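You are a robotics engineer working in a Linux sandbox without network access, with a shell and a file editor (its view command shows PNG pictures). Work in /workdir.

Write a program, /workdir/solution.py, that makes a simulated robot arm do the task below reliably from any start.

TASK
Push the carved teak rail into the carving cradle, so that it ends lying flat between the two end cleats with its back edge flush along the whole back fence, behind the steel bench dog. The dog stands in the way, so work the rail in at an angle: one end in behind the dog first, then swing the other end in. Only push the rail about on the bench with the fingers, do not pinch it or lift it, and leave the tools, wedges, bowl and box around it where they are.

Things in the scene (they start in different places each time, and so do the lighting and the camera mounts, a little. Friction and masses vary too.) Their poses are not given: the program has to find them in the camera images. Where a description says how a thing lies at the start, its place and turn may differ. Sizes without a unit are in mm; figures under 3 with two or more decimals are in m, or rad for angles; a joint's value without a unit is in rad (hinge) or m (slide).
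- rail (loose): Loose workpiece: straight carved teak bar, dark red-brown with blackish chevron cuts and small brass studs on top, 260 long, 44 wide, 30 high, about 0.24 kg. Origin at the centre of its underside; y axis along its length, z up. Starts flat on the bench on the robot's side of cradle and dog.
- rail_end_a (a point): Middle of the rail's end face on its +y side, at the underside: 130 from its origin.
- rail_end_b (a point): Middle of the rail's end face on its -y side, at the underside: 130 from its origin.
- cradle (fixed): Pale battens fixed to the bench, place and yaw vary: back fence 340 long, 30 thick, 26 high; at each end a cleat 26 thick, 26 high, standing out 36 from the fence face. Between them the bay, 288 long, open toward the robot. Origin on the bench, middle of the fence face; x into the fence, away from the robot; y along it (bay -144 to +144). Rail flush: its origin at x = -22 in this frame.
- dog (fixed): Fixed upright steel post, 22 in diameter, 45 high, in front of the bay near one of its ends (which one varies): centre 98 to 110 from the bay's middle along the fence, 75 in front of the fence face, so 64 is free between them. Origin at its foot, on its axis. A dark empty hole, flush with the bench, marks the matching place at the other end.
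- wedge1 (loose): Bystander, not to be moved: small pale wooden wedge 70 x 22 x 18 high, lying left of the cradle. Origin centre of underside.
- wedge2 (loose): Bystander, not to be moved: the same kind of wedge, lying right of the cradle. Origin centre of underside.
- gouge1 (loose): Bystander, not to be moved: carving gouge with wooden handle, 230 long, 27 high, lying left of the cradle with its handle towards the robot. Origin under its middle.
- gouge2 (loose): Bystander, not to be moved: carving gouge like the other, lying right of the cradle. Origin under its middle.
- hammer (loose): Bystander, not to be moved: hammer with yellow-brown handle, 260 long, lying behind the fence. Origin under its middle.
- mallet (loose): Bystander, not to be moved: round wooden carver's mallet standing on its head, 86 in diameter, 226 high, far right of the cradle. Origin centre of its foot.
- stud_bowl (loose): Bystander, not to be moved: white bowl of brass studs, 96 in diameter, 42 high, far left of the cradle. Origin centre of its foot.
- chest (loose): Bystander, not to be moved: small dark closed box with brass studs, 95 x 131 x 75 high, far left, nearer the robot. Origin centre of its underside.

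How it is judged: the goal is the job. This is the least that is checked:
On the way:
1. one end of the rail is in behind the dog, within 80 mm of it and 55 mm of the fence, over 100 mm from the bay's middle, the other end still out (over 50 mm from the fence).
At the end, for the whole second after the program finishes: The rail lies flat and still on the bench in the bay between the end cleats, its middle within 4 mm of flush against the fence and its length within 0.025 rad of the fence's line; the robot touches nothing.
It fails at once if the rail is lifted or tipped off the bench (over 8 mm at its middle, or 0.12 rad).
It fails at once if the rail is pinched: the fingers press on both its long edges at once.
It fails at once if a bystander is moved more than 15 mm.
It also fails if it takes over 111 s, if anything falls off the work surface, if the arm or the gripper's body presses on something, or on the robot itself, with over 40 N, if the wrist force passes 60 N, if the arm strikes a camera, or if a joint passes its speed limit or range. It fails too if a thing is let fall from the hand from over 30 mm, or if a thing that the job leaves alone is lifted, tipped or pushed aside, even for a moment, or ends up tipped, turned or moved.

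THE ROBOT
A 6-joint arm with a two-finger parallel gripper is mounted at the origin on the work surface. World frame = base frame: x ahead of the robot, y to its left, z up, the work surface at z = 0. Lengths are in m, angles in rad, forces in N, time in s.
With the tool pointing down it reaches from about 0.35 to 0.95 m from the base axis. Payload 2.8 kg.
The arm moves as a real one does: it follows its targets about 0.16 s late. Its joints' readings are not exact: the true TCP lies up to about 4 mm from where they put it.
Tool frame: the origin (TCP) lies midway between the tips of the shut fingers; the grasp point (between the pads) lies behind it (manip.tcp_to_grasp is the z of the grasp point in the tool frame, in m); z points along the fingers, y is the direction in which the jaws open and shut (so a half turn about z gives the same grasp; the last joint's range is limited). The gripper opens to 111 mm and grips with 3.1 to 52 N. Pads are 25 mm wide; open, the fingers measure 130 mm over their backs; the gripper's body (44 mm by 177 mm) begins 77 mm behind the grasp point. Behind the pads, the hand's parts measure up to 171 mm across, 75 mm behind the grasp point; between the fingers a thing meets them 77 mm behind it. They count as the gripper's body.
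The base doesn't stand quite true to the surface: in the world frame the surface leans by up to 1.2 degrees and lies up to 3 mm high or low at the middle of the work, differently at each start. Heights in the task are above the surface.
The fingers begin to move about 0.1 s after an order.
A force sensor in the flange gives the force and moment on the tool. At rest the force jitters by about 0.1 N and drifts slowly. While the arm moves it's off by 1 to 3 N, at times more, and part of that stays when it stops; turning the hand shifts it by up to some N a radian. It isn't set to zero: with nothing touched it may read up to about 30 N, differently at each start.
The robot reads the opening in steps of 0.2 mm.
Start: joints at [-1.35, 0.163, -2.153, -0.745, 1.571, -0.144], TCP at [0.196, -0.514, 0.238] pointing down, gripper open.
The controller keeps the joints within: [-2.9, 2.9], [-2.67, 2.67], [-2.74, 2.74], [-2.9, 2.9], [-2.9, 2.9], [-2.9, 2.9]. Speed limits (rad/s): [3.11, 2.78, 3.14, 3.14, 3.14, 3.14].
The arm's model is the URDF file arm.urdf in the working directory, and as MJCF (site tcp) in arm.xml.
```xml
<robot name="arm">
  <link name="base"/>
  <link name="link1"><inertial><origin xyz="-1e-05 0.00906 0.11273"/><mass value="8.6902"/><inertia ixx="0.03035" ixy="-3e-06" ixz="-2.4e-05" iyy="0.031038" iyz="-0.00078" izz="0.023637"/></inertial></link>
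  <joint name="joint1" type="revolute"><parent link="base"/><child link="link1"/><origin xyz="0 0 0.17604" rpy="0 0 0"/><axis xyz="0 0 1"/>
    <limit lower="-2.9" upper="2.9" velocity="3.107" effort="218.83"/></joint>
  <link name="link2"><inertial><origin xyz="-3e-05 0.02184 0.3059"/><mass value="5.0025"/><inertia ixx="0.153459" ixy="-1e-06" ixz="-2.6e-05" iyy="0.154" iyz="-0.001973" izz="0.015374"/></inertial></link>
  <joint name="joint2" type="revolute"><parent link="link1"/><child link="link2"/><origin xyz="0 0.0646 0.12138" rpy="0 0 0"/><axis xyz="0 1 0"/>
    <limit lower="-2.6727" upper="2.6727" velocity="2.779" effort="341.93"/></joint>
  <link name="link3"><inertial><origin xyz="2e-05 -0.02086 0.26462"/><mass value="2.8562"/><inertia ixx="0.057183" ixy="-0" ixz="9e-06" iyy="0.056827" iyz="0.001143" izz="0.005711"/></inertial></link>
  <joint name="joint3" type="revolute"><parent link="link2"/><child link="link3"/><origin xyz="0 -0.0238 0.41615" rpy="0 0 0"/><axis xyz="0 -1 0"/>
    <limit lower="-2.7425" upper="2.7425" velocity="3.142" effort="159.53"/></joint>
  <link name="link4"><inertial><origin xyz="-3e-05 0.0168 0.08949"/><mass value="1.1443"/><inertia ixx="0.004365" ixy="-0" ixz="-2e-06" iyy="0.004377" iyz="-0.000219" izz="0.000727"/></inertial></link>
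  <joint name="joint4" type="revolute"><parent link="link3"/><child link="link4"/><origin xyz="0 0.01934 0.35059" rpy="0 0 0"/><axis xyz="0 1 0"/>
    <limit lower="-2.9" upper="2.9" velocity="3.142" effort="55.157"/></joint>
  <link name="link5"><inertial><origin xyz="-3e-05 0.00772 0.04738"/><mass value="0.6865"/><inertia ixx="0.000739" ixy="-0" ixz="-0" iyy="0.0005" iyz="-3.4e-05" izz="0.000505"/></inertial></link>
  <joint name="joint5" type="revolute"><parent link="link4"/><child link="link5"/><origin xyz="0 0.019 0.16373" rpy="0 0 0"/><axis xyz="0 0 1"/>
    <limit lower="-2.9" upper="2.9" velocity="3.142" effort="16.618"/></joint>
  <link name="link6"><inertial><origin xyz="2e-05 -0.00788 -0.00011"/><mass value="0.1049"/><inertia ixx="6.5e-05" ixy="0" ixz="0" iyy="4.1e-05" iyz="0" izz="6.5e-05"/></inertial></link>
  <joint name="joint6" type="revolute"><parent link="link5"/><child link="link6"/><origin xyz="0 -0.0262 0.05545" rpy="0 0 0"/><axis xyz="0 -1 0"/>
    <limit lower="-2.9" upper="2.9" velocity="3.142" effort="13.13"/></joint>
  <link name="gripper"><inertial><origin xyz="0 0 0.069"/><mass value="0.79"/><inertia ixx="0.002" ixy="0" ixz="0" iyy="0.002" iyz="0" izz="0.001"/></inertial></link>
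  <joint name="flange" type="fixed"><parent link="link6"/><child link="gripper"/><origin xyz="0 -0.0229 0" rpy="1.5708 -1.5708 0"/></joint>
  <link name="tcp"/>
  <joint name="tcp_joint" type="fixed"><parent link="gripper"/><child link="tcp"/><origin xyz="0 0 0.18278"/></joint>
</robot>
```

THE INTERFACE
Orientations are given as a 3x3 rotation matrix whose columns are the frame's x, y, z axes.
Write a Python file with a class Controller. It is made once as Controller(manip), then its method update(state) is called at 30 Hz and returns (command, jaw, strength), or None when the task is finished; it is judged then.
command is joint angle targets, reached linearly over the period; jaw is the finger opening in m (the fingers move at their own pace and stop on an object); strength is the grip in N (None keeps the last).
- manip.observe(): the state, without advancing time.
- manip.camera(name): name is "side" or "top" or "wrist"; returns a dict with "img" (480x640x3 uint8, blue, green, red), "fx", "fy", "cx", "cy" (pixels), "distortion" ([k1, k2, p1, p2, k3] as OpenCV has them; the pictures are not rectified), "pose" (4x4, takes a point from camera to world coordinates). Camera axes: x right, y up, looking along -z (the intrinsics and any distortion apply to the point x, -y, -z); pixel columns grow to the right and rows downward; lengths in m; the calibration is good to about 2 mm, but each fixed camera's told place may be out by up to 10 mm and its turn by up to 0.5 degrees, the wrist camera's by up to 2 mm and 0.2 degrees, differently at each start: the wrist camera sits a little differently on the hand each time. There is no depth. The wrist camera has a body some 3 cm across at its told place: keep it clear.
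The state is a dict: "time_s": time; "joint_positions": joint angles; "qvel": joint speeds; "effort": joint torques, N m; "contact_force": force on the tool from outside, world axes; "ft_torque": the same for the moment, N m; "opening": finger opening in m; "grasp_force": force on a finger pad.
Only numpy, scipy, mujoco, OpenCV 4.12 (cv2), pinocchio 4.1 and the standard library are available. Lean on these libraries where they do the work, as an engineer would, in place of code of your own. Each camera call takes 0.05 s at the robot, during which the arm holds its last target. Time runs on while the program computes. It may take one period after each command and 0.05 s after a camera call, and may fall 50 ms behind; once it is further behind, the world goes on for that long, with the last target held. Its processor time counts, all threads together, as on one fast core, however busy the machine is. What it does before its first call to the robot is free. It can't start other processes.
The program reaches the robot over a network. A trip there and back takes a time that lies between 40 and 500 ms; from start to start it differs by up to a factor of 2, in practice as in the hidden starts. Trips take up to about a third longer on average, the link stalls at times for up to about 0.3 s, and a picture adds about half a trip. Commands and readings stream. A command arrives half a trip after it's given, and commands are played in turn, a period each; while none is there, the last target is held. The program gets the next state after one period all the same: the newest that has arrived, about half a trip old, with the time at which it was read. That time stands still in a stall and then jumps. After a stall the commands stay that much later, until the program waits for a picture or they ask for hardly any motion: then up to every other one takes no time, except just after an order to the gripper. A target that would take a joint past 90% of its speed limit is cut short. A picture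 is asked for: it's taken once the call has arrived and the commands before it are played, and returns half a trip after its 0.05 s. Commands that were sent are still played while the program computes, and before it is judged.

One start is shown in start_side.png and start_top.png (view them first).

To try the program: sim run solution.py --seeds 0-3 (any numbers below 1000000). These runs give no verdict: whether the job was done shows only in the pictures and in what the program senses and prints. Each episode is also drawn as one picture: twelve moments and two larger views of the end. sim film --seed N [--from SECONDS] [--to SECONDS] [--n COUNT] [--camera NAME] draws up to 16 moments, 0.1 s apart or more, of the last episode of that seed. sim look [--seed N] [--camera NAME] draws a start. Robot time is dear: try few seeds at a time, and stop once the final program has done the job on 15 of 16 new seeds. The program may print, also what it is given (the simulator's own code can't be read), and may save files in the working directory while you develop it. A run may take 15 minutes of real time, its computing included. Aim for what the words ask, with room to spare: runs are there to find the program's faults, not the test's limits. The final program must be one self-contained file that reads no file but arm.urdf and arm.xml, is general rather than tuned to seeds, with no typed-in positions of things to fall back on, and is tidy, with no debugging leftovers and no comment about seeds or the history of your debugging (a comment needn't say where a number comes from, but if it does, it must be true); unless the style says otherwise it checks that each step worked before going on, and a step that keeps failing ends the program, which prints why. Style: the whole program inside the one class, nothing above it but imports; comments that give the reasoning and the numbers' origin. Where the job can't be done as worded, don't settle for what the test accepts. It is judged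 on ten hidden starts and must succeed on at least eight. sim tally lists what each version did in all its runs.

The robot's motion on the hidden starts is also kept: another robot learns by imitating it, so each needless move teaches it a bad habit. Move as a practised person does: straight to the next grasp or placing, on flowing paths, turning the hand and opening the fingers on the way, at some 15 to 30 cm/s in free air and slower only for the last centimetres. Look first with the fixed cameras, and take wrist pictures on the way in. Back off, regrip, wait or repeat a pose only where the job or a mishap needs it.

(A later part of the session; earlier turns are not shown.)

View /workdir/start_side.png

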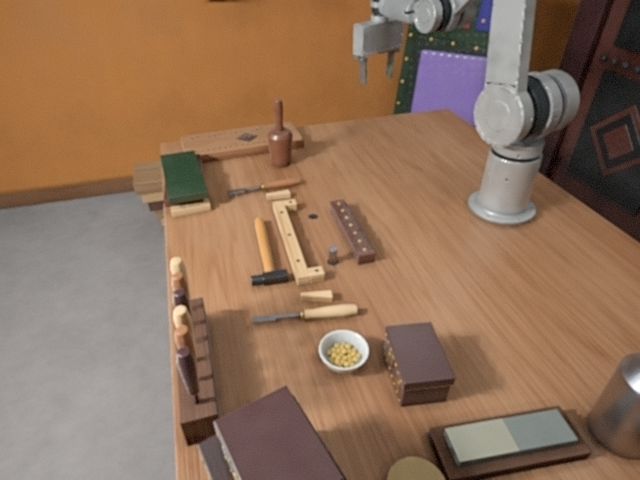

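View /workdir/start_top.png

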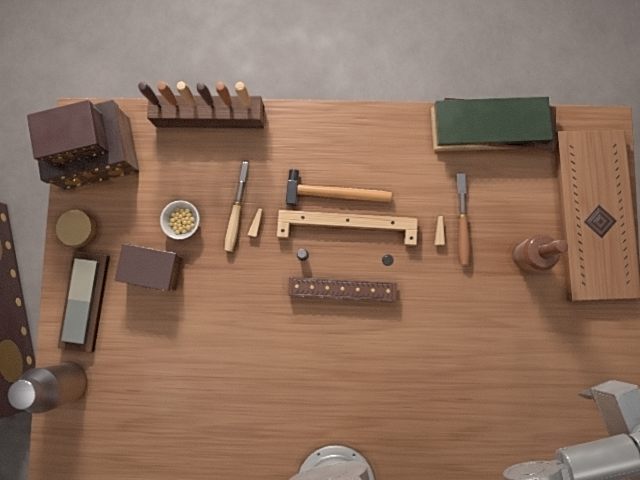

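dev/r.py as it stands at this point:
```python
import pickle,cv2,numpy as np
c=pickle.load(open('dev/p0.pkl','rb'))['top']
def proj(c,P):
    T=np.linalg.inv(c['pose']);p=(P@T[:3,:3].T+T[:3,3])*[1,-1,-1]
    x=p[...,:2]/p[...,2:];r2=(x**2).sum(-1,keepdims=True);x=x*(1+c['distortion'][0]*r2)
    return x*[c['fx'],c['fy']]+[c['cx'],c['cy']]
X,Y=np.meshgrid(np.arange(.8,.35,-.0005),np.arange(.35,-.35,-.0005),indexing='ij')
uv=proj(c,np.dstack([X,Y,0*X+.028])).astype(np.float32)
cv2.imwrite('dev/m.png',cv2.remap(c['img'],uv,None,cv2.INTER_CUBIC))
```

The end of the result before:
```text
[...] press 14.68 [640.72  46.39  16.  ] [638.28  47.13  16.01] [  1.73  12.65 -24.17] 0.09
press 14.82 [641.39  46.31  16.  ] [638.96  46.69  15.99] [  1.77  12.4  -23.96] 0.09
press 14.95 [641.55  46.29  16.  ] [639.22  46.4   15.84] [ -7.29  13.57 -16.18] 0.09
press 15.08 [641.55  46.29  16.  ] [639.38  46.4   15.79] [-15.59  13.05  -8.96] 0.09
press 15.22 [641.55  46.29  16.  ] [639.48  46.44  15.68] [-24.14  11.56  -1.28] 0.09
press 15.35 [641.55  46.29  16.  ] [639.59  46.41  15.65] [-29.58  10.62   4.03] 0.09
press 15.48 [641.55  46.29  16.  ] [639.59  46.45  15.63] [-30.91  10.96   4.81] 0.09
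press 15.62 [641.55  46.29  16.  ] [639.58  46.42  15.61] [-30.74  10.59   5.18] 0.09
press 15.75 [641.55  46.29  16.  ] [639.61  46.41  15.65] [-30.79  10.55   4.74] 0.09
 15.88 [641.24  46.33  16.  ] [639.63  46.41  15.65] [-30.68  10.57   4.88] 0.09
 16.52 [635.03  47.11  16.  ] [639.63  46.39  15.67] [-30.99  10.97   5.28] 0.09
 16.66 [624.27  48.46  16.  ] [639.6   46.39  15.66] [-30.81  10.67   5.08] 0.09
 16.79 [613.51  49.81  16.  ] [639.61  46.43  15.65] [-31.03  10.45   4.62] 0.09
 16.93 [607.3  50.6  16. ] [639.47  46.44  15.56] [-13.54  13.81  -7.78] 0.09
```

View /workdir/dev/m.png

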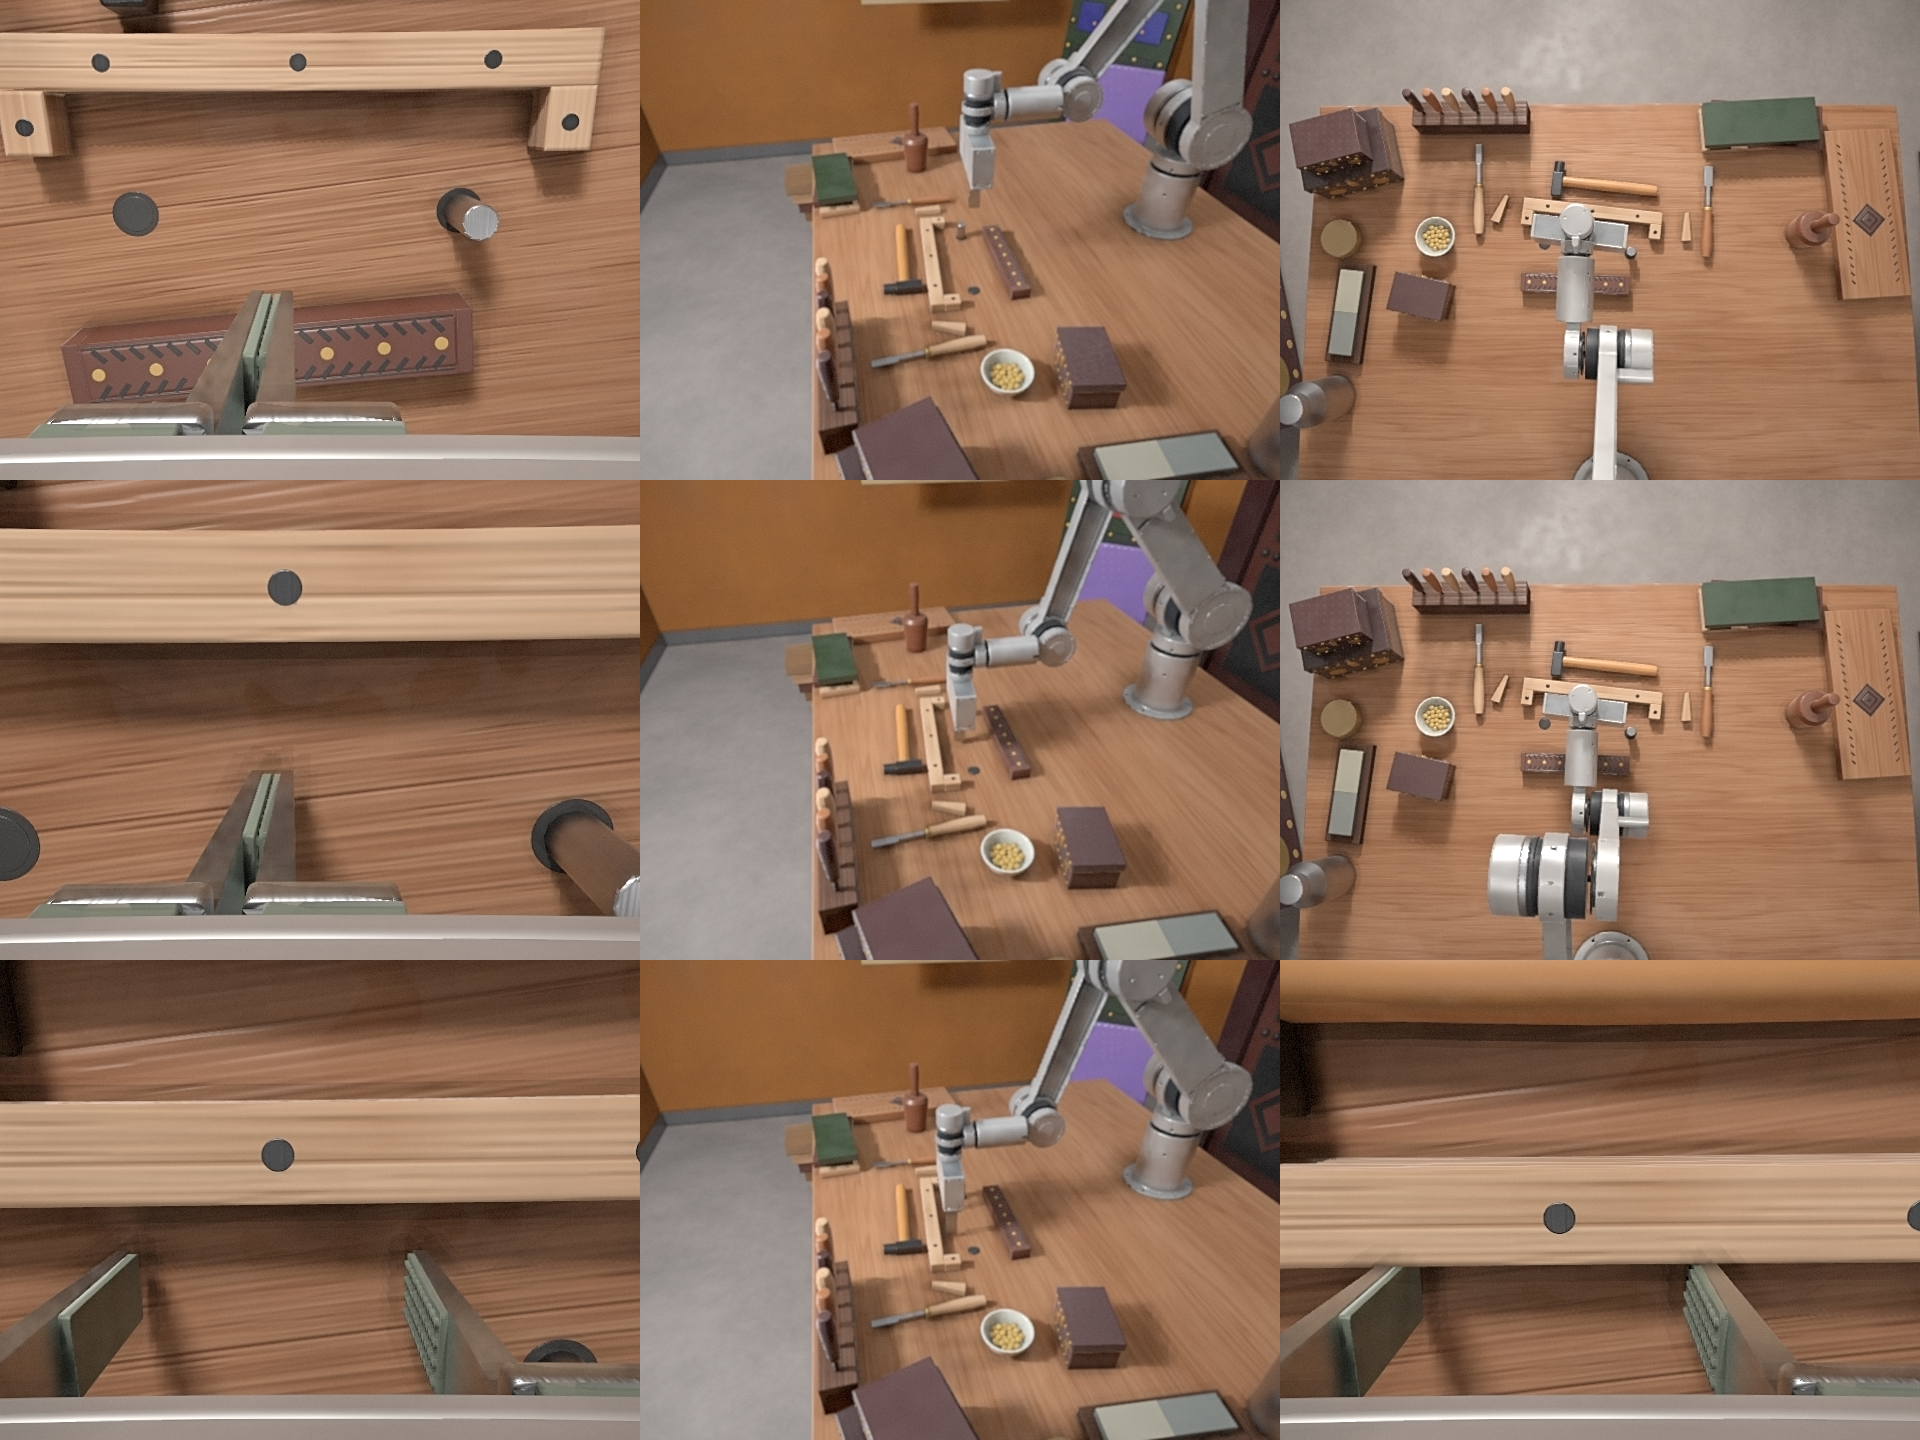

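```bash
cd /workdir; cat > dev/a.py <<'E'
import pickle,cv2,numpy as np
from scipy.optimize import least_squares
from scipy.spatial.transform import Rotation as Ro
np.set_printoptions(precision=2,suppress=True,linewidth=150)
P,L=pickle.load(open('dev/p1.pkl','rb'))
def cen(c,u,v,r,s):
    g=c['img'][...,2].astype(float)*s
    for _ in range(3):
        Y,X=np.mgrid[:480,:640];d=np.hypot(X-u,Y-v);w=g[d<r]
        lo,hi=np.percentile(w,[40,95]);m=np.clip((g-lo)/(hi-lo)*3-1,0,1)*(d<r);u,v=(m*X).sum()/m.sum(),(m*Y).sum()/m.sum()
    return u,v
def ray(c,uv):
    K=np.array([[c['fx'],0,c['cx']],[0,c['fy'],c['cy']],[0,0,1]]);x=cv2.undistortPoints(np.array(uv,float)[:,None],K,c['distortion'])[:,0]
    return np.c_[x[:,0],-x[:,1],-np.ones(len(x))]@c['pose'][:3,:3].T
for k,(du,dv) in ((1,(0,0)),(0,(-9,-6))):
    c=P[k]
    sc=ray(c,[cen(c,u+du,v+dv,15,-1) for u,v in[(25,128),(100,63),(298,62),(493,59),(570,122)]])
    st=ray(c,[cen(c,u+du,v+dv,12,1) for u,v in[(98,375),(156,369),(327,353),(384,348),(441,343)]])
    o=c['pose'][:3,3]*1000
    S=np.array([(-18,157),(15,110),(15,0),(15,-110),(-18,-157)])
    def hit(p,r,z):
        R=Ro.from_rotvec(p[3:6]).as_matrix();oo=(o-p[:3])@R;rr=r@R;return (oo+rr*((z-oo[2])/rr[:,2:]))[:,:2]
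    f=least_squares(lambda p:np.r_[(hit(p,sc,26.5)-S).ravel()/.2,p[3:5]/.012],[656,44,0,0,0,-.12]);p=f.x
    print(p[:3],p[3:]*1000);print(hit(p,sc,26.5).T);h=hit(p,st,31);print(h.T,np.linalg.norm(np.diff(h,axis=0),axis=1))
    if k==1:
        p1=p;print('corners',hit(p,ray(c,[(63,346),(471.5,308),(472,371.5)]),30), 'hole',hit(p,ray(c,[cen(c,136,214,34,-1)]),0),'dog',hit(p,ray(c,[(481,222)]),45))
        print('cradle',hit(p,ray(c,[(604,27),(591,150),(544,151),(300,90)]),26))
for k,uv in((4,(285,107)),(7,(278,195)),(9,(279,258))):
    c=P[k];o=c['pose'][:3,3]*1000;print(hit(p1,ray(c,[cen(c,*uv,28,-1)]),26.5))
print((np.array([639,46.6,16])-p1[:3])@Ro.from_rotvec(p1[3:]).as_matrix())
E
python dev/a.py; mkdir -p dev/looks; time (for s in $(seq 100 159); do f=$(sim look --seed $s --camera top | awk '{print $2}'); cp $f dev/looks/$s.png; done)
```

```text
[650.46  41.64   5.45] [   6.91  -11.34 -114.11]
[[ -19.16   15.78   15.76   15.75  -19.13]
 [ 156.92  109.78   -0.04 -109.81 -156.86]]
[[-173.33 -170.27 -161.02 -157.95 -154.93]
 [ 131.53   94.81  -15.08  -51.71  -88.25]] [ 36.84 110.27  36.76  36.66]
corners [[-153.38  151.58]
 [-131.84 -106.53]
 [-175.7  -109.41]] hole [[-74.37 109.22]] dog [[ -73.6  -103.81]]
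cradle [[  30.84 -169.16]
 [ -35.41 -171.02]
 [ -35.47 -143.91]
 [   0.82   -1.12]]
[650.47  41.63   5.49] [   7.05  -13.81 -114.23]
[[ -19.18   15.82   15.72   15.75  -19.11]
 [ 156.93  109.78   -0.06 -109.8  -156.85]]
[[-173.51 -170.46 -161.14 -158.05 -155.07]
 [ 131.74   94.96  -15.05  -51.72  -88.41]] [ 36.91 110.4   36.8   36.81]
[[15.05  0.08]]
[[15.18 -0.04]]
[[15.37 -0.16]]
[-11.84   3.7   10.66]

real	1m42.742s
user	0m1.692s
sys	0m0.430s
```

```bash
cd /workdir; cat > solution.py <<'E'
import itertools

import cv2
import mujoco
import numpy as np
from scipy.ndimage import convolve1d
from scipy.optimize import least_squares
from scipy.spatial.transform import Rotation


class Controller:
    """Works the rail into the cradle with up to four pushes.

    clear: push the rail lengthwise until its nose (the end on the dog's side) can pass the dog
    angle: push its front edge with spread fingers, turning the nose in towards the fence
    slide: push its tail, so that the nose runs along the fence in behind the dog
    swing: push the tail in and seat the rail against the fence by feel

    A wrist picture after each push shows where the rail went, and the next push is chosen from
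    that. Plans are made in the cradle's frame (x into the fence, y along it, z up from the
    bench). A rail pose is (x, y, yaw), a hand pose (x, y, z, yaw, opening); units are m, rad, s, N.
    """

    class Failure(Exception):
        """Ends the job; carries the reason."""

    # Sizes from the task's description. Plans allow for the dog at its innermost place.
    HALF_LENGTH, HALF_WIDTH = 0.130, 0.022
    HALF_BAY = 0.144
    DOG_X, DOG_Y, DOG_RADIUS, DOG_HEIGHT = -0.075, (0.098, 0.110), 0.011, 0.045
    FINGER_SIDE = 0.0125  # half a pad's width

    # Measured in wrist pictures: the cradle's dark screws, the rail's brass studs, and half the
    # thickness of the shut, tapering fingers where they meet the rail's top edge.
    SCREWS = np.array([(-0.020, -0.157, 0.0265), (0.015, -0.110, 0.0265), (0.015, 0.0, 0.0265),
                       (0.015, 0.110, 0.0265), (-0.020, 0.157, 0.0265)])
    STUDS = np.array([(0.0, y, 0.0315) for y in np.linspace(-0.110, 0.110, 7)])
    FINGER_BACK = 0.009

    # At this angle the rail passes the dog with about 10 mm to spare and the far cleat with 30.
    ENTRY_ANGLE = 0.28
    NOSE_GAP = 0.006    # left to the fence when angling: the arm is too stiff to press blindly
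    DOG_MARGIN = 0.008  # planned room between nose and dog
    SKEW = 0.2          # sideways per forward travel of the rail; well within the fingers' friction
    SPREAD = 0.070      # opening at which two fingers steer the rail's yaw as well as its place

    # Fingertips go in at mid-height of the rail and sink a little during a push, so that their
    # friction holds the rail down and cannot tip it.
    TOUCH_Z, PUSH_Z = 0.014, 0.011
    OVER_Z = 0.075     # clears the 45 mm dog
    LOOKOUT_Z = 0.190  # from here the wrist camera sees both the fence and the rail

    PERIOD = 1 / 30
    FREE_SPEED, LOW_SPEED, PUSH_SPEED, TOUCH_SPEED = 0.28, 0.18, 0.09, 0.06
    # Pressing on the fence was measured at about 17 N/mm, and a stop takes up to 1 s to act over
    # the network, so this speed adds at most about 20 N after the seat is felt.
    CREEP_SPEED = 0.0012
    SEAT_FORCE = 4.0  # the rail slides under about 1 N; the sensor wanders by up to 3 N
    JAM_FORCE = 12.0
    TRIES = 3

    def __init__(self, manip):
        cv2.setNumThreads(1)
        self.manip = manip
        self.model = mujoco.MjModel.from_xml_path("arm.xml")
        self.data = mujoco.MjData(self.model)
        self.state = None
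        self.joints = None  # last commanded joint angles
        self.hand = None    # last commanded hand pose
        self.origin, self.axes = np.zeros(3), Rotation.identity()  # cradle frame in the world
        self.rail = None
        self.side = None    # sign of the dog's y
        self.finger_side = self.FINGER_SIDE  # as the wrist camera sees it, mounting error included
        self.job = self.work()

    def update(self, state):
        self.state = state
        try:
            return next(self.job, None)
        except self.Failure as reason:
            print("Giving up:", reason)
            return None

    # ---- The job ----

    def work(self):
        self.survey()
        self.joints = np.array(self.state["joint_positions"])
        self.hand = self.hand_pose(self.joints, self.state["opening"])

        # The first wrist picture is taken on the way in, short of the rail's nose.
        y = np.median([0.0, self.hand[1], self.side * self.DOG_Y[1]])
        yield from self.move([((-0.105, y, self.LOOKOUT_Z, 0.0, 0.0), self.FREE_SPEED)])
        if not self.look(first=True):
            yield from self.look_from_above(first=True)

        done = []
        while True:
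            step, goal = self.next_push()
            if done.count(step) == self.TRIES:
                yield from self.withdraw(self.OVER_Z)
                raise self.Failure(f"the '{step}' push failed {self.TRIES} times; "
                                   f"the rail lies at {self.rail.round(3)} in the cradle's frame")
            finished = yield from self.push(step, goal, done[-1] if done else None)
            done.append(step)
            if finished and step == "swing":
                finished = yield from self.seat()
            if step == "swing" or not finished:
                yield from self.withdraw(self.OVER_Z)
            if not (finished and self.look()):
                yield from self.look_from_above()
            elif step == "angle":
                self.calibrate_fingers()
            if self.is_flush():
                print(f"Rail seated: gap to the fence {1000 * self.fence_gap():.1f} mm, "
                      f"yaw {self.rail[2]:.4f} rad, {1000 * self.rail[1]:.1f} mm off centre.")
                return

    def fence_gap(self):
        return -self.HALF_WIDTH - self.rail[0]

    def is_flush(self):
        """Flush as far as the wrist camera can tell."""
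        return abs(self.fence_gap()) < 0.0015 and abs(self.rail[2]) < 0.01

    def next_push(self):
        """The push that the rail needs now, and the pose that it should end in."""
        nose = self.on_rail(self.rail, 0.0, self.side * self.HALF_LENGTH)
        tail = self.on_rail(self.rail, 0.0, -self.side * self.HALF_LENGTH)
        forward = np.append(nose - tail, 0.0) / (2 * self.HALF_LENGTH)

        if nose[0] < -0.040:  # not yet lined up with the 64 mm gap between dog and fence
            if self.dog_room(self.rail) > self.DOG_MARGIN / 2:
                return "angle", self.angled(self.rail)
            for shift in np.arange(0.010, 0.160, 0.002):
                goal = self.rail - shift * forward
                if self.dog_room(goal) > self.DOG_MARGIN:
                    return "clear", goal
            raise self.Failure("no lengthwise push takes the rail clear of the dog")

        # With the tail's middle 20 mm inside the bay, the angled rail has about 12 mm to each cleat.
        short = 0.020 - (self.HALF_BAY + self.side * tail[1])
        if short > 0.008 and tail[0] < -0.050:
            return "slide", self.rail + short / abs(forward[1]) * forward
        return "swing", np.array([-self.HALF_WIDTH, np.clip(self.rail[1], -0.004, 0.004), 0.0])

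    def angled(self, rail):
        """Where the angling push takes the rail: ahead, and skewed only as the dog requires."""
        sin, cos = np.sin(self.ENTRY_ANGLE), np.cos(self.ENTRY_ANGLE)
        x = -self.NOSE_GAP - self.HALF_LENGTH * sin - self.HALF_WIDTH * cos
        yaw = -self.side * self.ENTRY_ANGLE
        ahead = rail[1] + (x - rail[0]) * np.tan((rail[2] + yaw) / 2)
        beside_dog = self.side * (self.DOG_Y[0] - self.DOG_RADIUS - 2 * self.DOG_MARGIN
                                  - np.hypot(self.HALF_LENGTH, self.HALF_WIDTH))
        leeway = self.SKEW * abs(x - rail[0])
        return np.array([x, np.clip(beside_dog, ahead - leeway, ahead + leeway), yaw])

    def dog_room(self, rail):
        """Least distance between rail and dog during an angling push from this pose."""
        x, y, yaw = np.linspace(rail, self.angled(rail), 30).T
        dog = (self.DOG_X - x + 1j * (self.side * self.DOG_Y[0] - y)) * np.exp(-1j * yaw)
        outside = np.abs([dog.real, dog.imag]).T - (self.HALF_WIDTH, self.HALF_LENGTH)
        return np.linalg.norm(np.maximum(outside, 0.0), axis=1).min() - self.DOG_RADIUS

    @staticmethod
    def on_rail(rail, x, y):
        """A point of the rail's frame in the cradle's."""
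        sin, cos = np.sin(rail[2]), np.cos(rail[2])
        return np.array([rail[0] + cos * x - sin * y, rail[1] + sin * x + cos * y])

    def push(self, step, goal, previous):
        """Goes to the rail and pushes it in one stroke. Returns False if something jammed.

        The jaws stay parallel to the rail, so the hand hardly turns: the fingers' backs push the
        rail's ends and their sides its front edge.
        """
        def at(point, z, opening, rail=self.rail):
            return (*self.on_rail(rail, point[0], self.side * point[1]), z, rail[2], opening)

        # Points are in the rail's frame, y towards the nose. On the front edge the fingers stand
        # either side of the rail's middle, more towards the end that has further to go.
        end, front = self.HALF_LENGTH + self.FINGER_BACK, -self.HALF_WIDTH - self.finger_side
        off_end, off_front = end + 0.014, front - 0.014
        contact, ready, opening = {
            "clear": ((0.0, end), (0.0, off_end), 0.0),
            "angle": ((front, 0.012), (off_front, 0.012), self.SPREAD),
            "slide": ((0.0, -end), (0.0, -off_end), 0.0),
            "swing": ((front, -0.025), (off_front, -0.025), self.SPREAD),
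        }[step]

        if self.hand[2] > self.OVER_Z / 2:
            corners = None
        else:  # Already down beside the rail: from one push to the next, go round its corner.
            corners = {
                ("clear", "angle"): [(-0.008, end + 0.007), (off_front, end + 0.009),
                                     (off_front, end - 0.010)],
                ("angle", "slide"): [(off_front, 0.0), (off_front, -off_end)],
                ("slide", "swing"): [(-0.008, -end - 0.007), (off_front, -end - 0.009),
                                     (off_front, -end + 0.010)],
            }.get((previous, step))
            if corners is None:
                yield from self.withdraw(self.OVER_Z)
        if corners is None:
            legs = [(at(ready, self.OVER_Z, opening), self.FREE_SPEED)]
        else:
            legs = [(at(corner, self.TOUCH_Z, 0.0), self.LOW_SPEED) for corner in corners]
        legs += [(at(ready, self.TOUCH_Z, opening), self.LOW_SPEED),
                 (at(contact, self.TOUCH_Z, opening), self.TOUCH_SPEED)]

        if step == "swing":  # Slow down before the fence and leave the last millimetre to seat().
            legs += [(at(contact, self.PUSH_Z, opening, goal - (0.004, 0, 0)), self.PUSH_SPEED),
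                     (at(contact, self.PUSH_Z, opening, goal - (0.001, 0, 0)), 0.01)]
        else:
            legs += [(at(contact, self.PUSH_Z, opening, goal), self.PUSH_SPEED)]
        self.rail = goal
        finished = yield from self.move(legs, self.JAM_FORCE)
        if not finished:
            print(f"The '{step}' push met resistance; backing off to look.")
        return finished

    def seat(self):
        """Creeps on until the fence pushes back through the rail. Returns whether it did."""
        rest = np.array(self.state["contact_force"])
        inward = self.axes.apply((1.0, 0.0, 0.0))
        stride = self.CREEP_SPEED * self.PERIOD
        for _ in range(round(0.005 / stride)):
            yield self.command(self.hand + (stride, 0, 0, 0, 0))
            if (rest - self.state["contact_force"]) @ inward > self.SEAT_FORCE:
                return True
        return False

    def calibrate_fingers(self):
        """The fingers rest on the rail's front edge, so the picture just taken tells where the
        camera believes their sides to be. That takes its mounting error out of the last push."""
        hand = self.hand_pose(self.manip.observe()["joint_positions"], self.hand[4])
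        across = np.array([np.cos(self.rail[2]), np.sin(self.rail[2])])
        seen = (self.rail[:2] - hand[:2]) @ across - self.HALF_WIDTH
        if abs(seen - self.FINGER_SIDE) < 0.004:
            self.finger_side = seen

    def withdraw(self, height):
        """Eases off the rail before rising, so that the fingers do not drag it up."""
        x, y, z, yaw, opening = self.hand
        if z < self.OVER_Z / 2:
            spread = opening > self.SPREAD / 2
            away = (-0.010, 0.0) if spread else (0.0, 0.010 * np.sign(y - self.rail[1]))
            x, y = self.on_rail((x, y, yaw), *away)
        yield from self.move([((x, y, z, yaw, opening), self.TOUCH_SPEED),
                              ((x, y, max(z, height), yaw, opening), self.LOW_SPEED)])

    # ---- Motion ----

    def move(self, legs, force_limit=np.inf):
        """Flows through legs of (hand pose, speed). Returns False if the force limit stopped it."""
        poses = np.array([self.hand] + [pose for pose, _ in legs])
        steps = np.diff(poses, axis=0)
        durations = np.max([np.linalg.norm(steps[:, :3], axis=1) / [speed for _, speed in legs],
                            np.abs(steps[:, 3]) / 1.0,    # rad/s, a third of the wrist's limit
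                            np.abs(steps[:, 4]) / 0.12],  # m/s, the fingers' measured pace
                           axis=0)
        times = np.append(0.0, np.cumsum(durations))
        # A 0.4 s Hann window rounds the corners (by up to 7 mm) and eases the start and the stop.
        window = np.hanning(13)
        ticks = np.arange(-4, times[-1] / self.PERIOD + 6) * self.PERIOD
        path = np.column_stack([np.interp(ticks, times, column) for column in poses.T])
        path = convolve1d(path, window / window.sum(), axis=0, mode="nearest")

        rest = np.array(self.state["contact_force"])
        for pose in path:
            yield self.command(pose)
            if np.linalg.norm(self.state["contact_force"] - rest) > force_limit:
                # The commands have run ahead of the arm: call them back to where it was stopped.
                stopped = self.hand_pose(self.state["joint_positions"], self.state["opening"])
                for back in np.linspace(self.hand, stopped, 4)[1:]:
                    yield self.command(back)
                return False
        return True

    def command(self, hand):
        """The command for a hand pose, fingers square to the bench, by Newton's method."""
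        position = self.origin + self.axes.apply(hand[:3])
        attitude = self.axes * Rotation.from_euler("xz", (np.pi, hand[3]))
        joints, jacobian = self.joints.copy(), np.zeros((6, 6))
        for _ in range(3):
            place, turn = self.tcp(joints)
            mujoco.mj_jacSite(self.model, self.data, jacobian[:3], jacobian[3:],
                              self.model.site("tcp").id)
            error = np.append(position - place, (attitude * turn.inv()).as_rotvec())
            joints += np.linalg.solve(jacobian, error)
        if np.linalg.norm(error) > 0.001 or np.any(np.abs(joints) > self.model.jnt_range[:, 1] - 0.02):
            raise self.Failure(f"the arm cannot reach {position.round(3)}")
        self.joints, self.hand = joints, np.array(hand)
        return joints, float(hand[4]), None

    def tcp(self, joints):
        self.data.qpos[:] = joints
        mujoco.mj_kinematics(self.model, self.data)
        mujoco.mj_comPos(self.model, self.data)
        site = self.data.site("tcp")
        return site.xpos.copy(), Rotation.from_matrix(site.xmat.reshape(3, 3))

    def hand_pose(self, joints, opening):
        place, turn = self.tcp(joints)
        heading = (self.axes.inv() * turn).apply((1.0, 0.0, 0.0))
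        return np.array([*self.axes.inv().apply(place - self.origin),
                         np.arctan2(heading[1], heading[0]), opening])

    # ---- Seeing ----

    def survey(self):
        """Finds cradle, rail and dog in the top camera, to within that camera's 2 cm."""
        in_reach = (0.30, 0.95, -0.45, 0.45)
        for _ in range(self.TRIES):
            self.origin, self.axes = np.zeros(3), Rotation.identity()
            picture = self.manip.camera("top")
            cradle = self.match(self.spots(picture, self.SCREWS, in_reach), self.SCREWS, least=4)
            if cradle is None:
                continue
            x, y, yaw = cradle[0]
            self.origin, self.axes = np.array([x, y, 0.0]), Rotation.from_euler("z", yaw)
            rail = self.match(self.spots(picture, self.STUDS), self.STUDS, least=6)
            self.side = self.dog_side(picture)
            if rail is not None and self.side is not None:
                self.rail = rail[0]
                return
        raise self.Failure("the top camera does not show the cradle, the rail and the dog")

    def dog_side(self, picture):
        """Dog and hole are both grey on the brown bench, but only the hole is dark all over."""
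        disc = cv2.getStructuringElement(cv2.MORPH_ELLIPSE, (17, 17))
        shade = {}
        for side in (-1, 1):
            y = side * np.mean(self.DOG_Y)
            area = (self.DOG_X - 0.025, self.DOG_X + 0.025, y - 0.030, y + 0.030)
            view = self.plan_view(picture, 0.0, area)
            shade[side] = cv2.dilate(view, disc)[17:-17, 17:-17].min()
        side = max(shade, key=shade.get)
        return side if shade[side] > 1.15 * shade[-side] else None

    def look(self, first=False, anywhere=False):
        """Updates cradle and rail from a wrist picture. Returns whether they were recognised."""
        picture = self.manip.camera("wrist")
        cradle = self.match(self.spots(picture, self.SCREWS), self.SCREWS, least=3 if first else 2,
                            guess=np.zeros(3), reach=0.040 if first else 0.006)
        if cradle is None:
            if first:
                return False
            cradle = np.zeros(3), [], np.zeros((0, 2))  # close up, the screws may be out of view
        shift, screw_ids, screws = cradle

        # Part of the row of studs fixes the rail only up to their 37 mm pitch, so either the rail
        # is within half of that of where it is expected, or both end studs must be in view.
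        spots = self.spots(picture, self.STUDS)
        if anywhere:
            rail = self.match(spots, self.STUDS, least=4, anchors=[(0, len(self.STUDS) - 1)])
        else:
            guess = np.append(self.on_rail(shift, *self.rail[:2]), shift[2] + self.rail[2])
            rail = self.match(spots, self.STUDS, least=2, guess=guess, reach=0.018)
        if rail is None:
            return False
        pose, stud_ids, studs = rail

        # Fit the cradle's frame (place, then turn) and the rail to the sight lines. The marks'
        # apparent spacing gives the bench's height and lean. The first picture has the top
        # camera's error to undo; later ones only the change in the arm's error.
        doubt = ((0.02, 0.02, 0.005, 0.012, 0.012, 0.02) if first
                 else (0.001, 0.001, 0.0005, 0.001, 0.001, 0.002))
        eye = self.axes.inv().apply(picture["pose"][:3, 3] - self.origin)
        seen = np.vstack([screws, studs])
        heights = np.append(self.SCREWS[screw_ids, 2], self.STUDS[stud_ids, 2])

        def misfit(unknowns):
            x, y, z = self.STUDS[stud_ids].T
            marks = np.vstack([self.SCREWS[screw_ids], np.c_[self.on_rail(unknowns[6:], x, y).T, z]])
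            rays = unknowns[:3] + Rotation.from_rotvec(unknowns[3:6]).apply(marks) - eye
            expected = eye[:2] + rays[:, :2] * ((heights - eye[2]) / rays[:, 2])[:, None]
            return np.append((expected - seen) / 0.0002, unknowns[:6] / doubt)  # a third of a pixel

        fit = least_squares(misfit, np.append(np.zeros(6), pose), method="lm").x
        self.origin = self.origin + self.axes.apply(fit[:3])
        self.axes = self.axes * Rotation.from_rotvec(fit[3:6])
        self.rail = fit[6:]
        self.hand = self.hand_pose(self.joints, self.hand[4])
        return True

    def look_from_above(self, first=False):
        """After a mishap: rises until the whole of the rail and the cradle are in view."""
        if self.hand[2] < self.OVER_Z / 2:
            yield from self.withdraw(self.OVER_Z)
        for y in (0.0, -0.05 * self.side, 0.05 * self.side):
            yield from self.move([((-0.095, y, self.LOOKOUT_Z + 0.03, 0.0, 0.0), self.FREE_SPEED)])
            if self.look(first, anywhere=True):
                return
        raise self.Failure("the wrist camera does not find the rail and the cradle")

    def plan_view(self, picture, height, area):
        """The picture's red channel (where wood and brass are brightest) laid on a level plane:
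        1 mm a pixel, rows along x and columns along y over area = (x0, x1, y0, y1); 0 where unseen."""
        x0, x1, y0, y1 = area
        pose = picture["pose"]
        grid = self.axes.apply([(0.0, 0.001, 0.0), (0.001, 0.0, 0.0), (x0, y0, height)])
        grid[2] += self.origin - pose[:3, 3]
        to_camera = np.diag([1.0, -1.0, -1.0]) @ pose[:3, :3].T @ grid.T
        intrinsics = np.array([(picture["fx"], 0, picture["cx"]),
                               (0, picture["fy"], picture["cy"]), (0, 0, 1)])
        maps = cv2.initUndistortRectifyMap(
            intrinsics, np.array(picture["distortion"]), np.linalg.inv(to_camera), np.eye(3),
            (round(1000 * (y1 - y0)), round(1000 * (x1 - x0))), cv2.CV_32FC1)
        red = cv2.GaussianBlur(picture["img"][..., 2].astype(np.float32) + 1, (0, 0), 0.6)
        return cv2.remap(red, *maps, cv2.INTER_LINEAR)

    def spots(self, picture, marks, area=(-0.300, 0.070, -0.280, 0.280)):
        """Centres (x + iy) of round spots like these marks, clearest first: screws (10 mm across)
        are darker, and studs (8 mm) brighter, than everything on a ring around them."""
        view = self.plan_view(picture, marks[0, 2], area)
        level = np.log(np.maximum(view, 1.0)) * (1 if marks is self.STUDS else -1)
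        radius = 8
        ring = cv2.circle(np.zeros((2 * radius + 1,) * 2, np.uint8), (radius, radius), radius, 1)
        contrast = cv2.GaussianBlur(level, (0, 0), 1.5) - cv2.dilate(level, ring)
        contrast[cv2.erode(view, ring, borderValue=0) < 1] = 0
        _, labels, _, centres = cv2.connectedComponentsWithStats((contrast > 0.12).astype(np.uint8))
        centres = sorted(np.rint(centres[1:]).astype(int), key=lambda c: -contrast[c[1], c[0]])

        rows, columns = np.mgrid[-radius:radius + 1, -radius:radius + 1]
        offsets = rows + 1j * columns
        spots = []
        for column, row in centres[:40]:
            if labels[row, column]:
                # Weighing by a soft threshold keeps shading and highlights out of the centre.
                patch = level[row + rows, column + columns]
                around, middle = np.median(patch[ring > 0]), np.median(patch[np.abs(offsets) < 3])
                weight = np.clip(3 * (patch - around) / (middle - around) - 1, 0, 1)
                centre = np.average(offsets, weights=weight * (np.abs(offsets) < radius - 1))
                spots.append(complex(area[0], area[2]) + 0.001 * (complex(row, column) + centre))
        return np.array(spots, complex)

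    @staticmethod
    def match(spots, marks, least, guess=None, reach=np.inf, anchors=None):
        """Lays each pair of marks on each pair of spots and keeps the lay that explains the most.

        Returns the pose (x, y, yaw), the indices of the marks seen and their spots, or None.
        """
        pattern = marks[:, 0] + 1j * marks[:, 1]
        spans = spots[None, :] - spots[:, None]
        best, best_score = None, 0.0
        for i, j in anchors or itertools.combinations(range(len(pattern)), 2):
            turns = spans / (pattern[j] - pattern[i])
            # The scale may be a few per cent out while the bench's height is not known.
            for a, b in np.argwhere((np.abs(np.abs(turns) - 1) < 0.05) & (turns.real > 0)):
                centre, yaw = spots[a] - turns[a, b] * pattern[i], np.angle(turns[a, b])
                if guess is not None and (abs(centre - complex(*guess[:2])) > reach
                                          or abs(yaw - guess[2]) > 0.15):
                    continue
                distances = np.abs((centre + turns[a, b] * pattern)[:, None] - spots)
                errors = distances.min(axis=1)
                ids = np.flatnonzero(errors < 0.003)
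                score = len(ids) - errors[ids].sum()
                if len(ids) >= least and score > best_score:
                    hits = spots[distances.argmin(axis=1)[ids]]
                    best = np.array([centre.real, centre.imag, yaw]), ids, np.c_[hits.real, hits.imag]
                    best_score = score
        return best
E
cat > dev/t.py <<'E'
import sys,pickle,cv2,glob,time,numpy as np
sys.path.insert(0,'.')
from solution import Controller
np.set_printoptions(precision=3,suppress=True,linewidth=170)
c=pickle.load(open('dev/p0.pkl','rb'))['top']
class M:
    def camera(s,n): return s.c
m=M();acc=[]
for f in sorted(glob.glob('dev/looks/*.png'))+[f'pics/look_{i}.png' for i in range(1,13)]+['start_top.png']:
    m.c=dict(c,img=cv2.imread(f));k=Controller(m);t=time.process_time()
    try:k.survey()
    except k.Failure as e: print(f,'FAIL',k.origin,k.side);continue
    t=time.process_time()-t
    sh=[cv2.dilate(k.plan_view(m.c,0,(-.1,-.05,s*.104-.03,s*.104+.03)),cv2.getStructuringElement(2,(17,17)))[17:-17,17:-17].min() for s in (k.side,-k.side)]
    a=k.spots(m.c,k.SCREWS);b=k.spots(m.c,k.STUDS)
    s,g=k.next_push()
    print(f[-8:],k.origin[:2],k.axes.as_rotvec()[2:],k.side,round(sh[0]/sh[1],2),len(a),len(k.match(a,k.SCREWS,3)[1]),len(b),len(k.match(b,k.STUDS,3)[1]),k.rail*[1,k.side,-k.side],s,g*[1,k.side,-k.side],round(k.angled(g)[1]*k.side,3),round(t,2))
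    v=k.plan_view(m.c,0.01,(-.3,.1,-.4,.4));acc.append(np.log(v+1)-cv2.GaussianBlur(np.log(v+1),(0,0),25))
cv2.imwrite('dev/m.png',cv2.resize(np.clip(np.max(acc,0)*500,0,255)[::-1,::-1],None,fx=2,fy=2))
E
python dev/t.py
```

View /workdir/dev/m.png

```text
/100.png [ 0.672 -0.083] [-0.097] 1 1.4 5 5 7 7 [-0.157  0.008 -0.035] clear [-0.156 -0.038 -0.035] -0.061 0.02
/101.png [ 0.656 -0.098] [-0.031] 1 2.14 7 5 7 7 [-0.163  0.011  0.16 ] clear [-0.17  -0.032  0.16 ] -0.061 0.02
/102.png [0.612 0.082] [-0.035] 1 1.56 5 5 7 7 [-0.154  0.017 -0.152] clear [-0.145 -0.041 -0.152] -0.061 0.02
/103.png [0.595 0.084] [0.091] -1 1.78 5 5 9 7 [-0.15   0.004 -0.07 ] clear [-0.147 -0.04  -0.07 ] -0.061 0.03
/104.png [0.685 0.082] [-0.108] -1 1.82 6 5 7 7 [-0.154 -0.015 -0.099] clear [-0.152 -0.038 -0.099] -0.061 0.03
/105.png [0.687 0.108] [-0.024] -1 1.78 5 5 7 7 [-0.15   0.018 -0.062] clear [-0.146 -0.04  -0.062] -0.061 0.03
/106.png [0.613 0.028] [-0.04] 1 1.66 7 5 7 7 [-0.154  0.01  -0.1  ] clear [-0.149 -0.04  -0.1  ] -0.061 0.03
/107.png [0.675 0.075] [-0.072] -1 1.49 7 5 8 7 [-0.144 -0.008 -0.034] clear [-0.143 -0.042 -0.034] -0.061 0.03
/108.png [ 0.623 -0.079] [-0.135] -1 1.72 6 5 7 7 [-0.151 -0.008 -0.067] clear [-0.149 -0.04  -0.067] -0.061 0.03
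/109.png [0.653 0.155] [-0.077] 1 1.54 5 5 7 7 [-0.154  0.008 -0.098] clear [-0.149 -0.04  -0.098] -0.061 0.03
/110.png [ 0.608 -0.051] [-0.069] -1 1.85 9 5 8 7 [-0.146  0.01  -0.047] clear [-0.144 -0.04  -0.047] -0.061 0.03
/111.png [ 0.613 -0.085] [0.042] 1 2.0 5 5 7 7 [-0.147 -0.025  0.034] clear [-0.148 -0.039  0.034] -0.061 0.03
/112.png [0.635 0.08 ] [-0.137] -1 2.16 6 5 8 7 [-0.147 -0.028  0.173] clear [-0.149 -0.039  0.173] -0.061 0.03
/113.png [ 0.617 -0.047] [0.018] 1 1.7 5 5 7 7 [-0.149 -0.012  0.08 ] clear [-0.151 -0.038  0.08 ] -0.061 0.03
/114.png [0.628 0.007] [-0.075] -1 1.77 6 5 7 7 [-0.156 -0.019 -0.034] clear [-0.155 -0.037 -0.034] -0.061 0.03
/115.png [ 0.666 -0.034] [-0.03] 1 1.92 5 5 8 7 [-0.157 -0.019 -0.158] clear [-0.154 -0.039 -0.158] -0.061 0.03
/116.png [0.725 0.068] [0.123] -1 1.42 5 5 7 7 [-0.164 -0.026 -0.17 ] clear [-0.162 -0.036 -0.17 ] -0.061 0.03
/117.png [ 0.652 -0.054] [-0.039] -1 1.69 6 5 7 7 [-0.157  0.03   0.143] clear [-0.166 -0.034  0.143] -0.061 0.03
/118.png [ 0.617 -0.078] [-0.05] 1 1.94 5 5 7 7 [-0.148  0.011  0.008] clear [-0.148 -0.039  0.008] -0.061 0.03
/119.png [ 0.689 -0.084] [-0.09] -1 1.67 5 5 8 7 [-0.149  0.017  0.036] clear [-0.151 -0.039  0.036] -0.061 0.03
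/120.png [0.633 0.015] [-0.052] -1 1.84 6 5 8 7 [-0.161 -0.022  0.068] clear [-0.161 -0.035  0.068] -0.061 0.03
/121.png [0.634 0.076] [-0.045] 1 1.36 5 5 7 7 [-0.162 -0.026  0.097] clear [-0.163 -0.036  0.097] -0.061 0.03
/122.png [ 0.641 -0.002] [-0.056] 1 1.61 5 5 7 7 [-0.149  0.008 -0.124] clear [-0.143 -0.042 -0.124] -0.061 0.03
/123.png [0.64  0.017] [-0.088] -1 1.64 5 5 7 7 [-0.157 -0.018  0.09 ] clear [-0.158 -0.036  0.09 ] -0.061 0.03
/124.png [ 0.639 -0.067] [-0.031] 1 1.94 7 5 7 7 [-0.158 -0.001  0.151] clear [-0.163 -0.035  0.151] -0.061 0.03
/125.png [0.681 0.08 ] [-0.062] -1 1.61 5 5 7 7 [-0.149  0.017 -0.079] clear [-0.145 -0.04  -0.079] -0.061 0.03
/126.png [ 0.623 -0.022] [0.117] -1 1.81 8 5 7 7 [-0.16   0.023 -0.116] clear [-0.153 -0.039 -0.116] -0.061 0.03
/127.png [0.636 0.007] [-0.137] 1 1.58 5 5 7 7 [-0.162 -0.002 -0.176] clear [-0.155 -0.038 -0.176] -0.061 0.03
/128.png [ 0.63 -0.1 ] [-0.031] 1 1.92 5 5 8 7 [-0.155  0.019  0.14 ] clear [-0.163 -0.035  0.14 ] -0.061 0.03
/129.png [ 0.569 -0.083] [-0.026] 1 2.0 6 5 8 7 [-0.145 -0.019  0.119] clear [-0.147 -0.039  0.119] -0.061 0.03
/130.png [ 0.619 -0.115] [-0.047] -1 1.59 7 5 7 7 [-0.145 -0.011  0.165] clear [-0.15  -0.039  0.165] -0.061 0.03
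/131.png [ 0.659 -0.025] [-0.104] -1 1.6 8 5 7 7 [-0.149 -0.013  0.039] clear [-0.15  -0.039  0.039] -0.061 0.03
/132.png [0.673 0.062] [0.105] -1 1.73 7 5 7 7 [-0.144  0.018  0.036] clear [-0.146 -0.04   0.036] -0.061 0.03
/133.png [ 0.612 -0.01 ] [0.051] -1 1.67 5 5 8 7 [-0.15   0.013 -0.07 ] clear [-0.146 -0.041 -0.07 ] -0.061 0.03
/134.png [0.682 0.088] [0.099] 1 1.43 6 5 7 7 [-0.157 -0.001 -0.104] clear [-0.153 -0.039 -0.104] -0.061 0.03
/135.png [ 0.642 -0.07 ] [-0.028] 1 1.66 5 5 7 7 [-0.149  0.023 -0.067] clear [-0.144 -0.04  -0.067] -0.061 0.03
/136.png [ 0.666 -0.071] [-0.036] 1 1.88 5 5 7 7 [-0.162 -0.022 -0.035] clear [-0.161 -0.036 -0.035] -0.061 0.03
/137.png [ 0.627 -0.108] [0.027] -1 1.41 5 5 7 7 [-0.146  0.007  0.156] clear [-0.152 -0.037  0.156] -0.061 0.03
/138.png [ 0.594 -0.002] [-0.094] -1 1.62 5 5 7 7 [-0.152 -0.016  0.059] clear [-0.153 -0.038  0.059] -0.061 0.02
/139.png [ 0.637 -0.041] [-0.14] 1 1.66 5 5 8 7 [-0.159 -0.022  0.119] clear [-0.161 -0.036  0.119] -0.061 0.03
/140.png [0.607 0.138] [-0.076] -1 1.78 5 5 7 7 [-0.151  0.03   0.026] clear [-0.153 -0.038  0.026] -0.061 0.03
/141.png [ 0.648 -0.039] [-0.086] -1 1.69 7 5 7 7 [-0.157  0.024  0.037] clear [-0.159 -0.038  0.037] -0.061 0.03
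/142.png [0.626 0.116] [0.023] -1 1.82 5 5 7 7 [-0.155 -0.016 -0.026] clear [-0.155 -0.038 -0.026] -0.061 0.03
/143.png [ 0.615 -0.004] [0.045] -1 1.65 5 5 7 7 [-0.15   0.011  0.081] clear [-0.154 -0.037  0.081] -0.061 0.03
/144.png [ 0.658 -0.008] [-0.093] -1 1.51 5 5 7 7 [-0.154  0.021  0.113] clear [-0.16  -0.037  0.113] -0.061 0.03
/145.png [ 0.596 -0.088] [-0.068] -1 1.84 6 5 7 7 [-0.156  0.013 -0.181] clear [-0.146 -0.04  -0.181] -0.061 0.03
/146.png [ 0.609 -0.102] [-0.051] -1 1.52 5 5 8 7 [-0.156  0.025  0.121] clear [-0.164 -0.035  0.121] -0.061 0.03
/147.png [ 0.597 -0.007] [0.027] -1 1.77 7 5 7 7 [-0.145 -0.018 -0.081] clear [-0.143 -0.042 -0.081] -0.061 0.03
/148.png [ 0.65  -0.005] [0.057] -1 1.55 7 5 7 7 [-0.143 -0.029 -0.037] clear [-0.142 -0.041 -0.037] -0.061 0.03
/149.png [0.608 0.005] [0.031] 1 1.63 5 5 7 7 [-0.16   0.026  0.142] clear [-0.169 -0.033  0.142] -0.061 0.03
/150.png [0.633 0.025] [-0.072] 1 1.97 6 5 7 7 [-0.153  0.025  0.041] clear [-0.155 -0.037  0.041] -0.061 0.03
/151.png [ 0.591 -0.069] [0.003] 1 1.65 5 5 7 7 [-0.143  0.005  0.112] clear [-0.148 -0.038  0.112] -0.061 0.03
/152.png [ 0.596 -0.048] [0.021] 1 2.08 5 5 7 7 [-0.15   0.017  0.108] clear [-0.156 -0.037  0.108] -0.061 0.03
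/153.png [ 0.645 -0.088] [-0.032] -1 1.35 5 5 7 7 [-0.147  0.001  0.141] clear [-0.153 -0.038  0.141] -0.061 0.03
/154.png [0.656 0.003] [-0.097] -1 1.8 7 5 7 7 [-0.144 -0.021 -0.177] clear [-0.14  -0.043 -0.177] -0.061 0.03
/155.png [ 0.616 -0.001] [-0.073] 1 1.79 6 5 7 7 [-0.145 -0.002  0.055] clear [-0.147 -0.04   0.055] -0.061 0.03
/156.png [ 0.598 -0.02 ] [-0.088] 1 1.77 5 5 7 7 [-0.153 -0.023  0.081] clear [-0.154 -0.038  0.081] -0.061 0.03
/157.png [0.628 0.059] [-0.091] -1 1.45 6 5 7 7 [-0.162  0.006  0.135] clear [-0.167 -0.034  0.135] -0.061 0.03
/158.png [ 0.599 -0.009] [-0.064] 1 1.58 5 5 7 7 [-0.159  0.029 -0.015] clear [-0.158 -0.037 -0.015] -0.061 0.03
/159.png [ 0.62  -0.057] [-0.05] -1 1.71 5 5 7 7 [-0.159  0.019 -0.018] clear [-0.158 -0.037 -0.018] -0.061 0.03
ok_1.png [0.657 0.044] [-0.124] -1 1.77 6 5 7 7 [-0.165 -0.021  0.083] clear [-0.166 -0.035  0.083] -0.061 0.03
ok_2.png [0.656 0.049] [0.116] 1 1.59 5 5 8 7 [-0.151 -0.011  0.07 ] clear [-0.153 -0.037  0.07 ] -0.061 0.03
ok_3.png [0.64  0.069] [-0.129] 1 1.9 6 5 11 7 [-0.159 -0.005  0.022] clear [-0.16  -0.037  0.022] -0.061 0.03
ok_4.png [ 0.647 -0.146] [-0.014] 1 1.86 5 5 7 7 [-0.153 -0.004 -0.086] clear [-0.149 -0.039 -0.086] -0.061 0.03
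ok_5.png [ 0.642 -0.055] [-0.127] -1 1.71 6 5 7 7 [-0.151  0.004  0.175] clear [-0.158 -0.036  0.175] -0.061 0.03
ok_6.png [0.682 0.034] [-0.055] 1 1.57 9 5 8 7 [-0.159 -0.005 -0.148] clear [-0.154 -0.039 -0.148] -0.061 0.03
ok_7.png [ 0.634 -0.009] [-0.051] 1 1.53 5 5 7 7 [-0.147 -0.029 -0.12 ] clear [-0.145 -0.041 -0.12 ] -0.061 0.03
ok_8.png [0.645 0.034] [-0.102] -1 1.69 7 5 7 7 [-0.158  0.014 -0.   ] clear [-0.158 -0.038 -0.   ] -0.061 0.03
ok_9.png [0.641 0.063] [0.028] -1 1.8 5 5 7 7 [-0.158  0.02   0.117] clear [-0.165 -0.036  0.117] -0.061 0.03
k_10.png [ 0.598 -0.125] [-0.019] -1 1.66 6 5 8 7 [-0.154 -0.021 -0.034] clear [-0.154 -0.039 -0.034] -0.061 0.03
k_11.png [0.639 0.03 ] [-0.125] -1 1.72 5 5 7 7 [-0.156 -0.004  0.119] clear [-0.159 -0.035  0.119] -0.061 0.03
k_12.png [0.627 0.023] [-0.115] -1 1.97 5 5 7 7 [-0.151 -0.01  -0.13 ] clear [-0.147 -0.039 -0.13 ] -0.061 0.03
_top.png [ 0.634 -0.042] [-0.07] 1 1.9 5 5 7 7 [-0.152  0.004 -0.008] clear [-0.152 -0.038 -0.008] -0.061 0.03
[ WARN:0@5.095] global loadsave.cpp:1063 imwrite_ Unsupported depth image for selected encoder is fallbacked to CV_8U.
```

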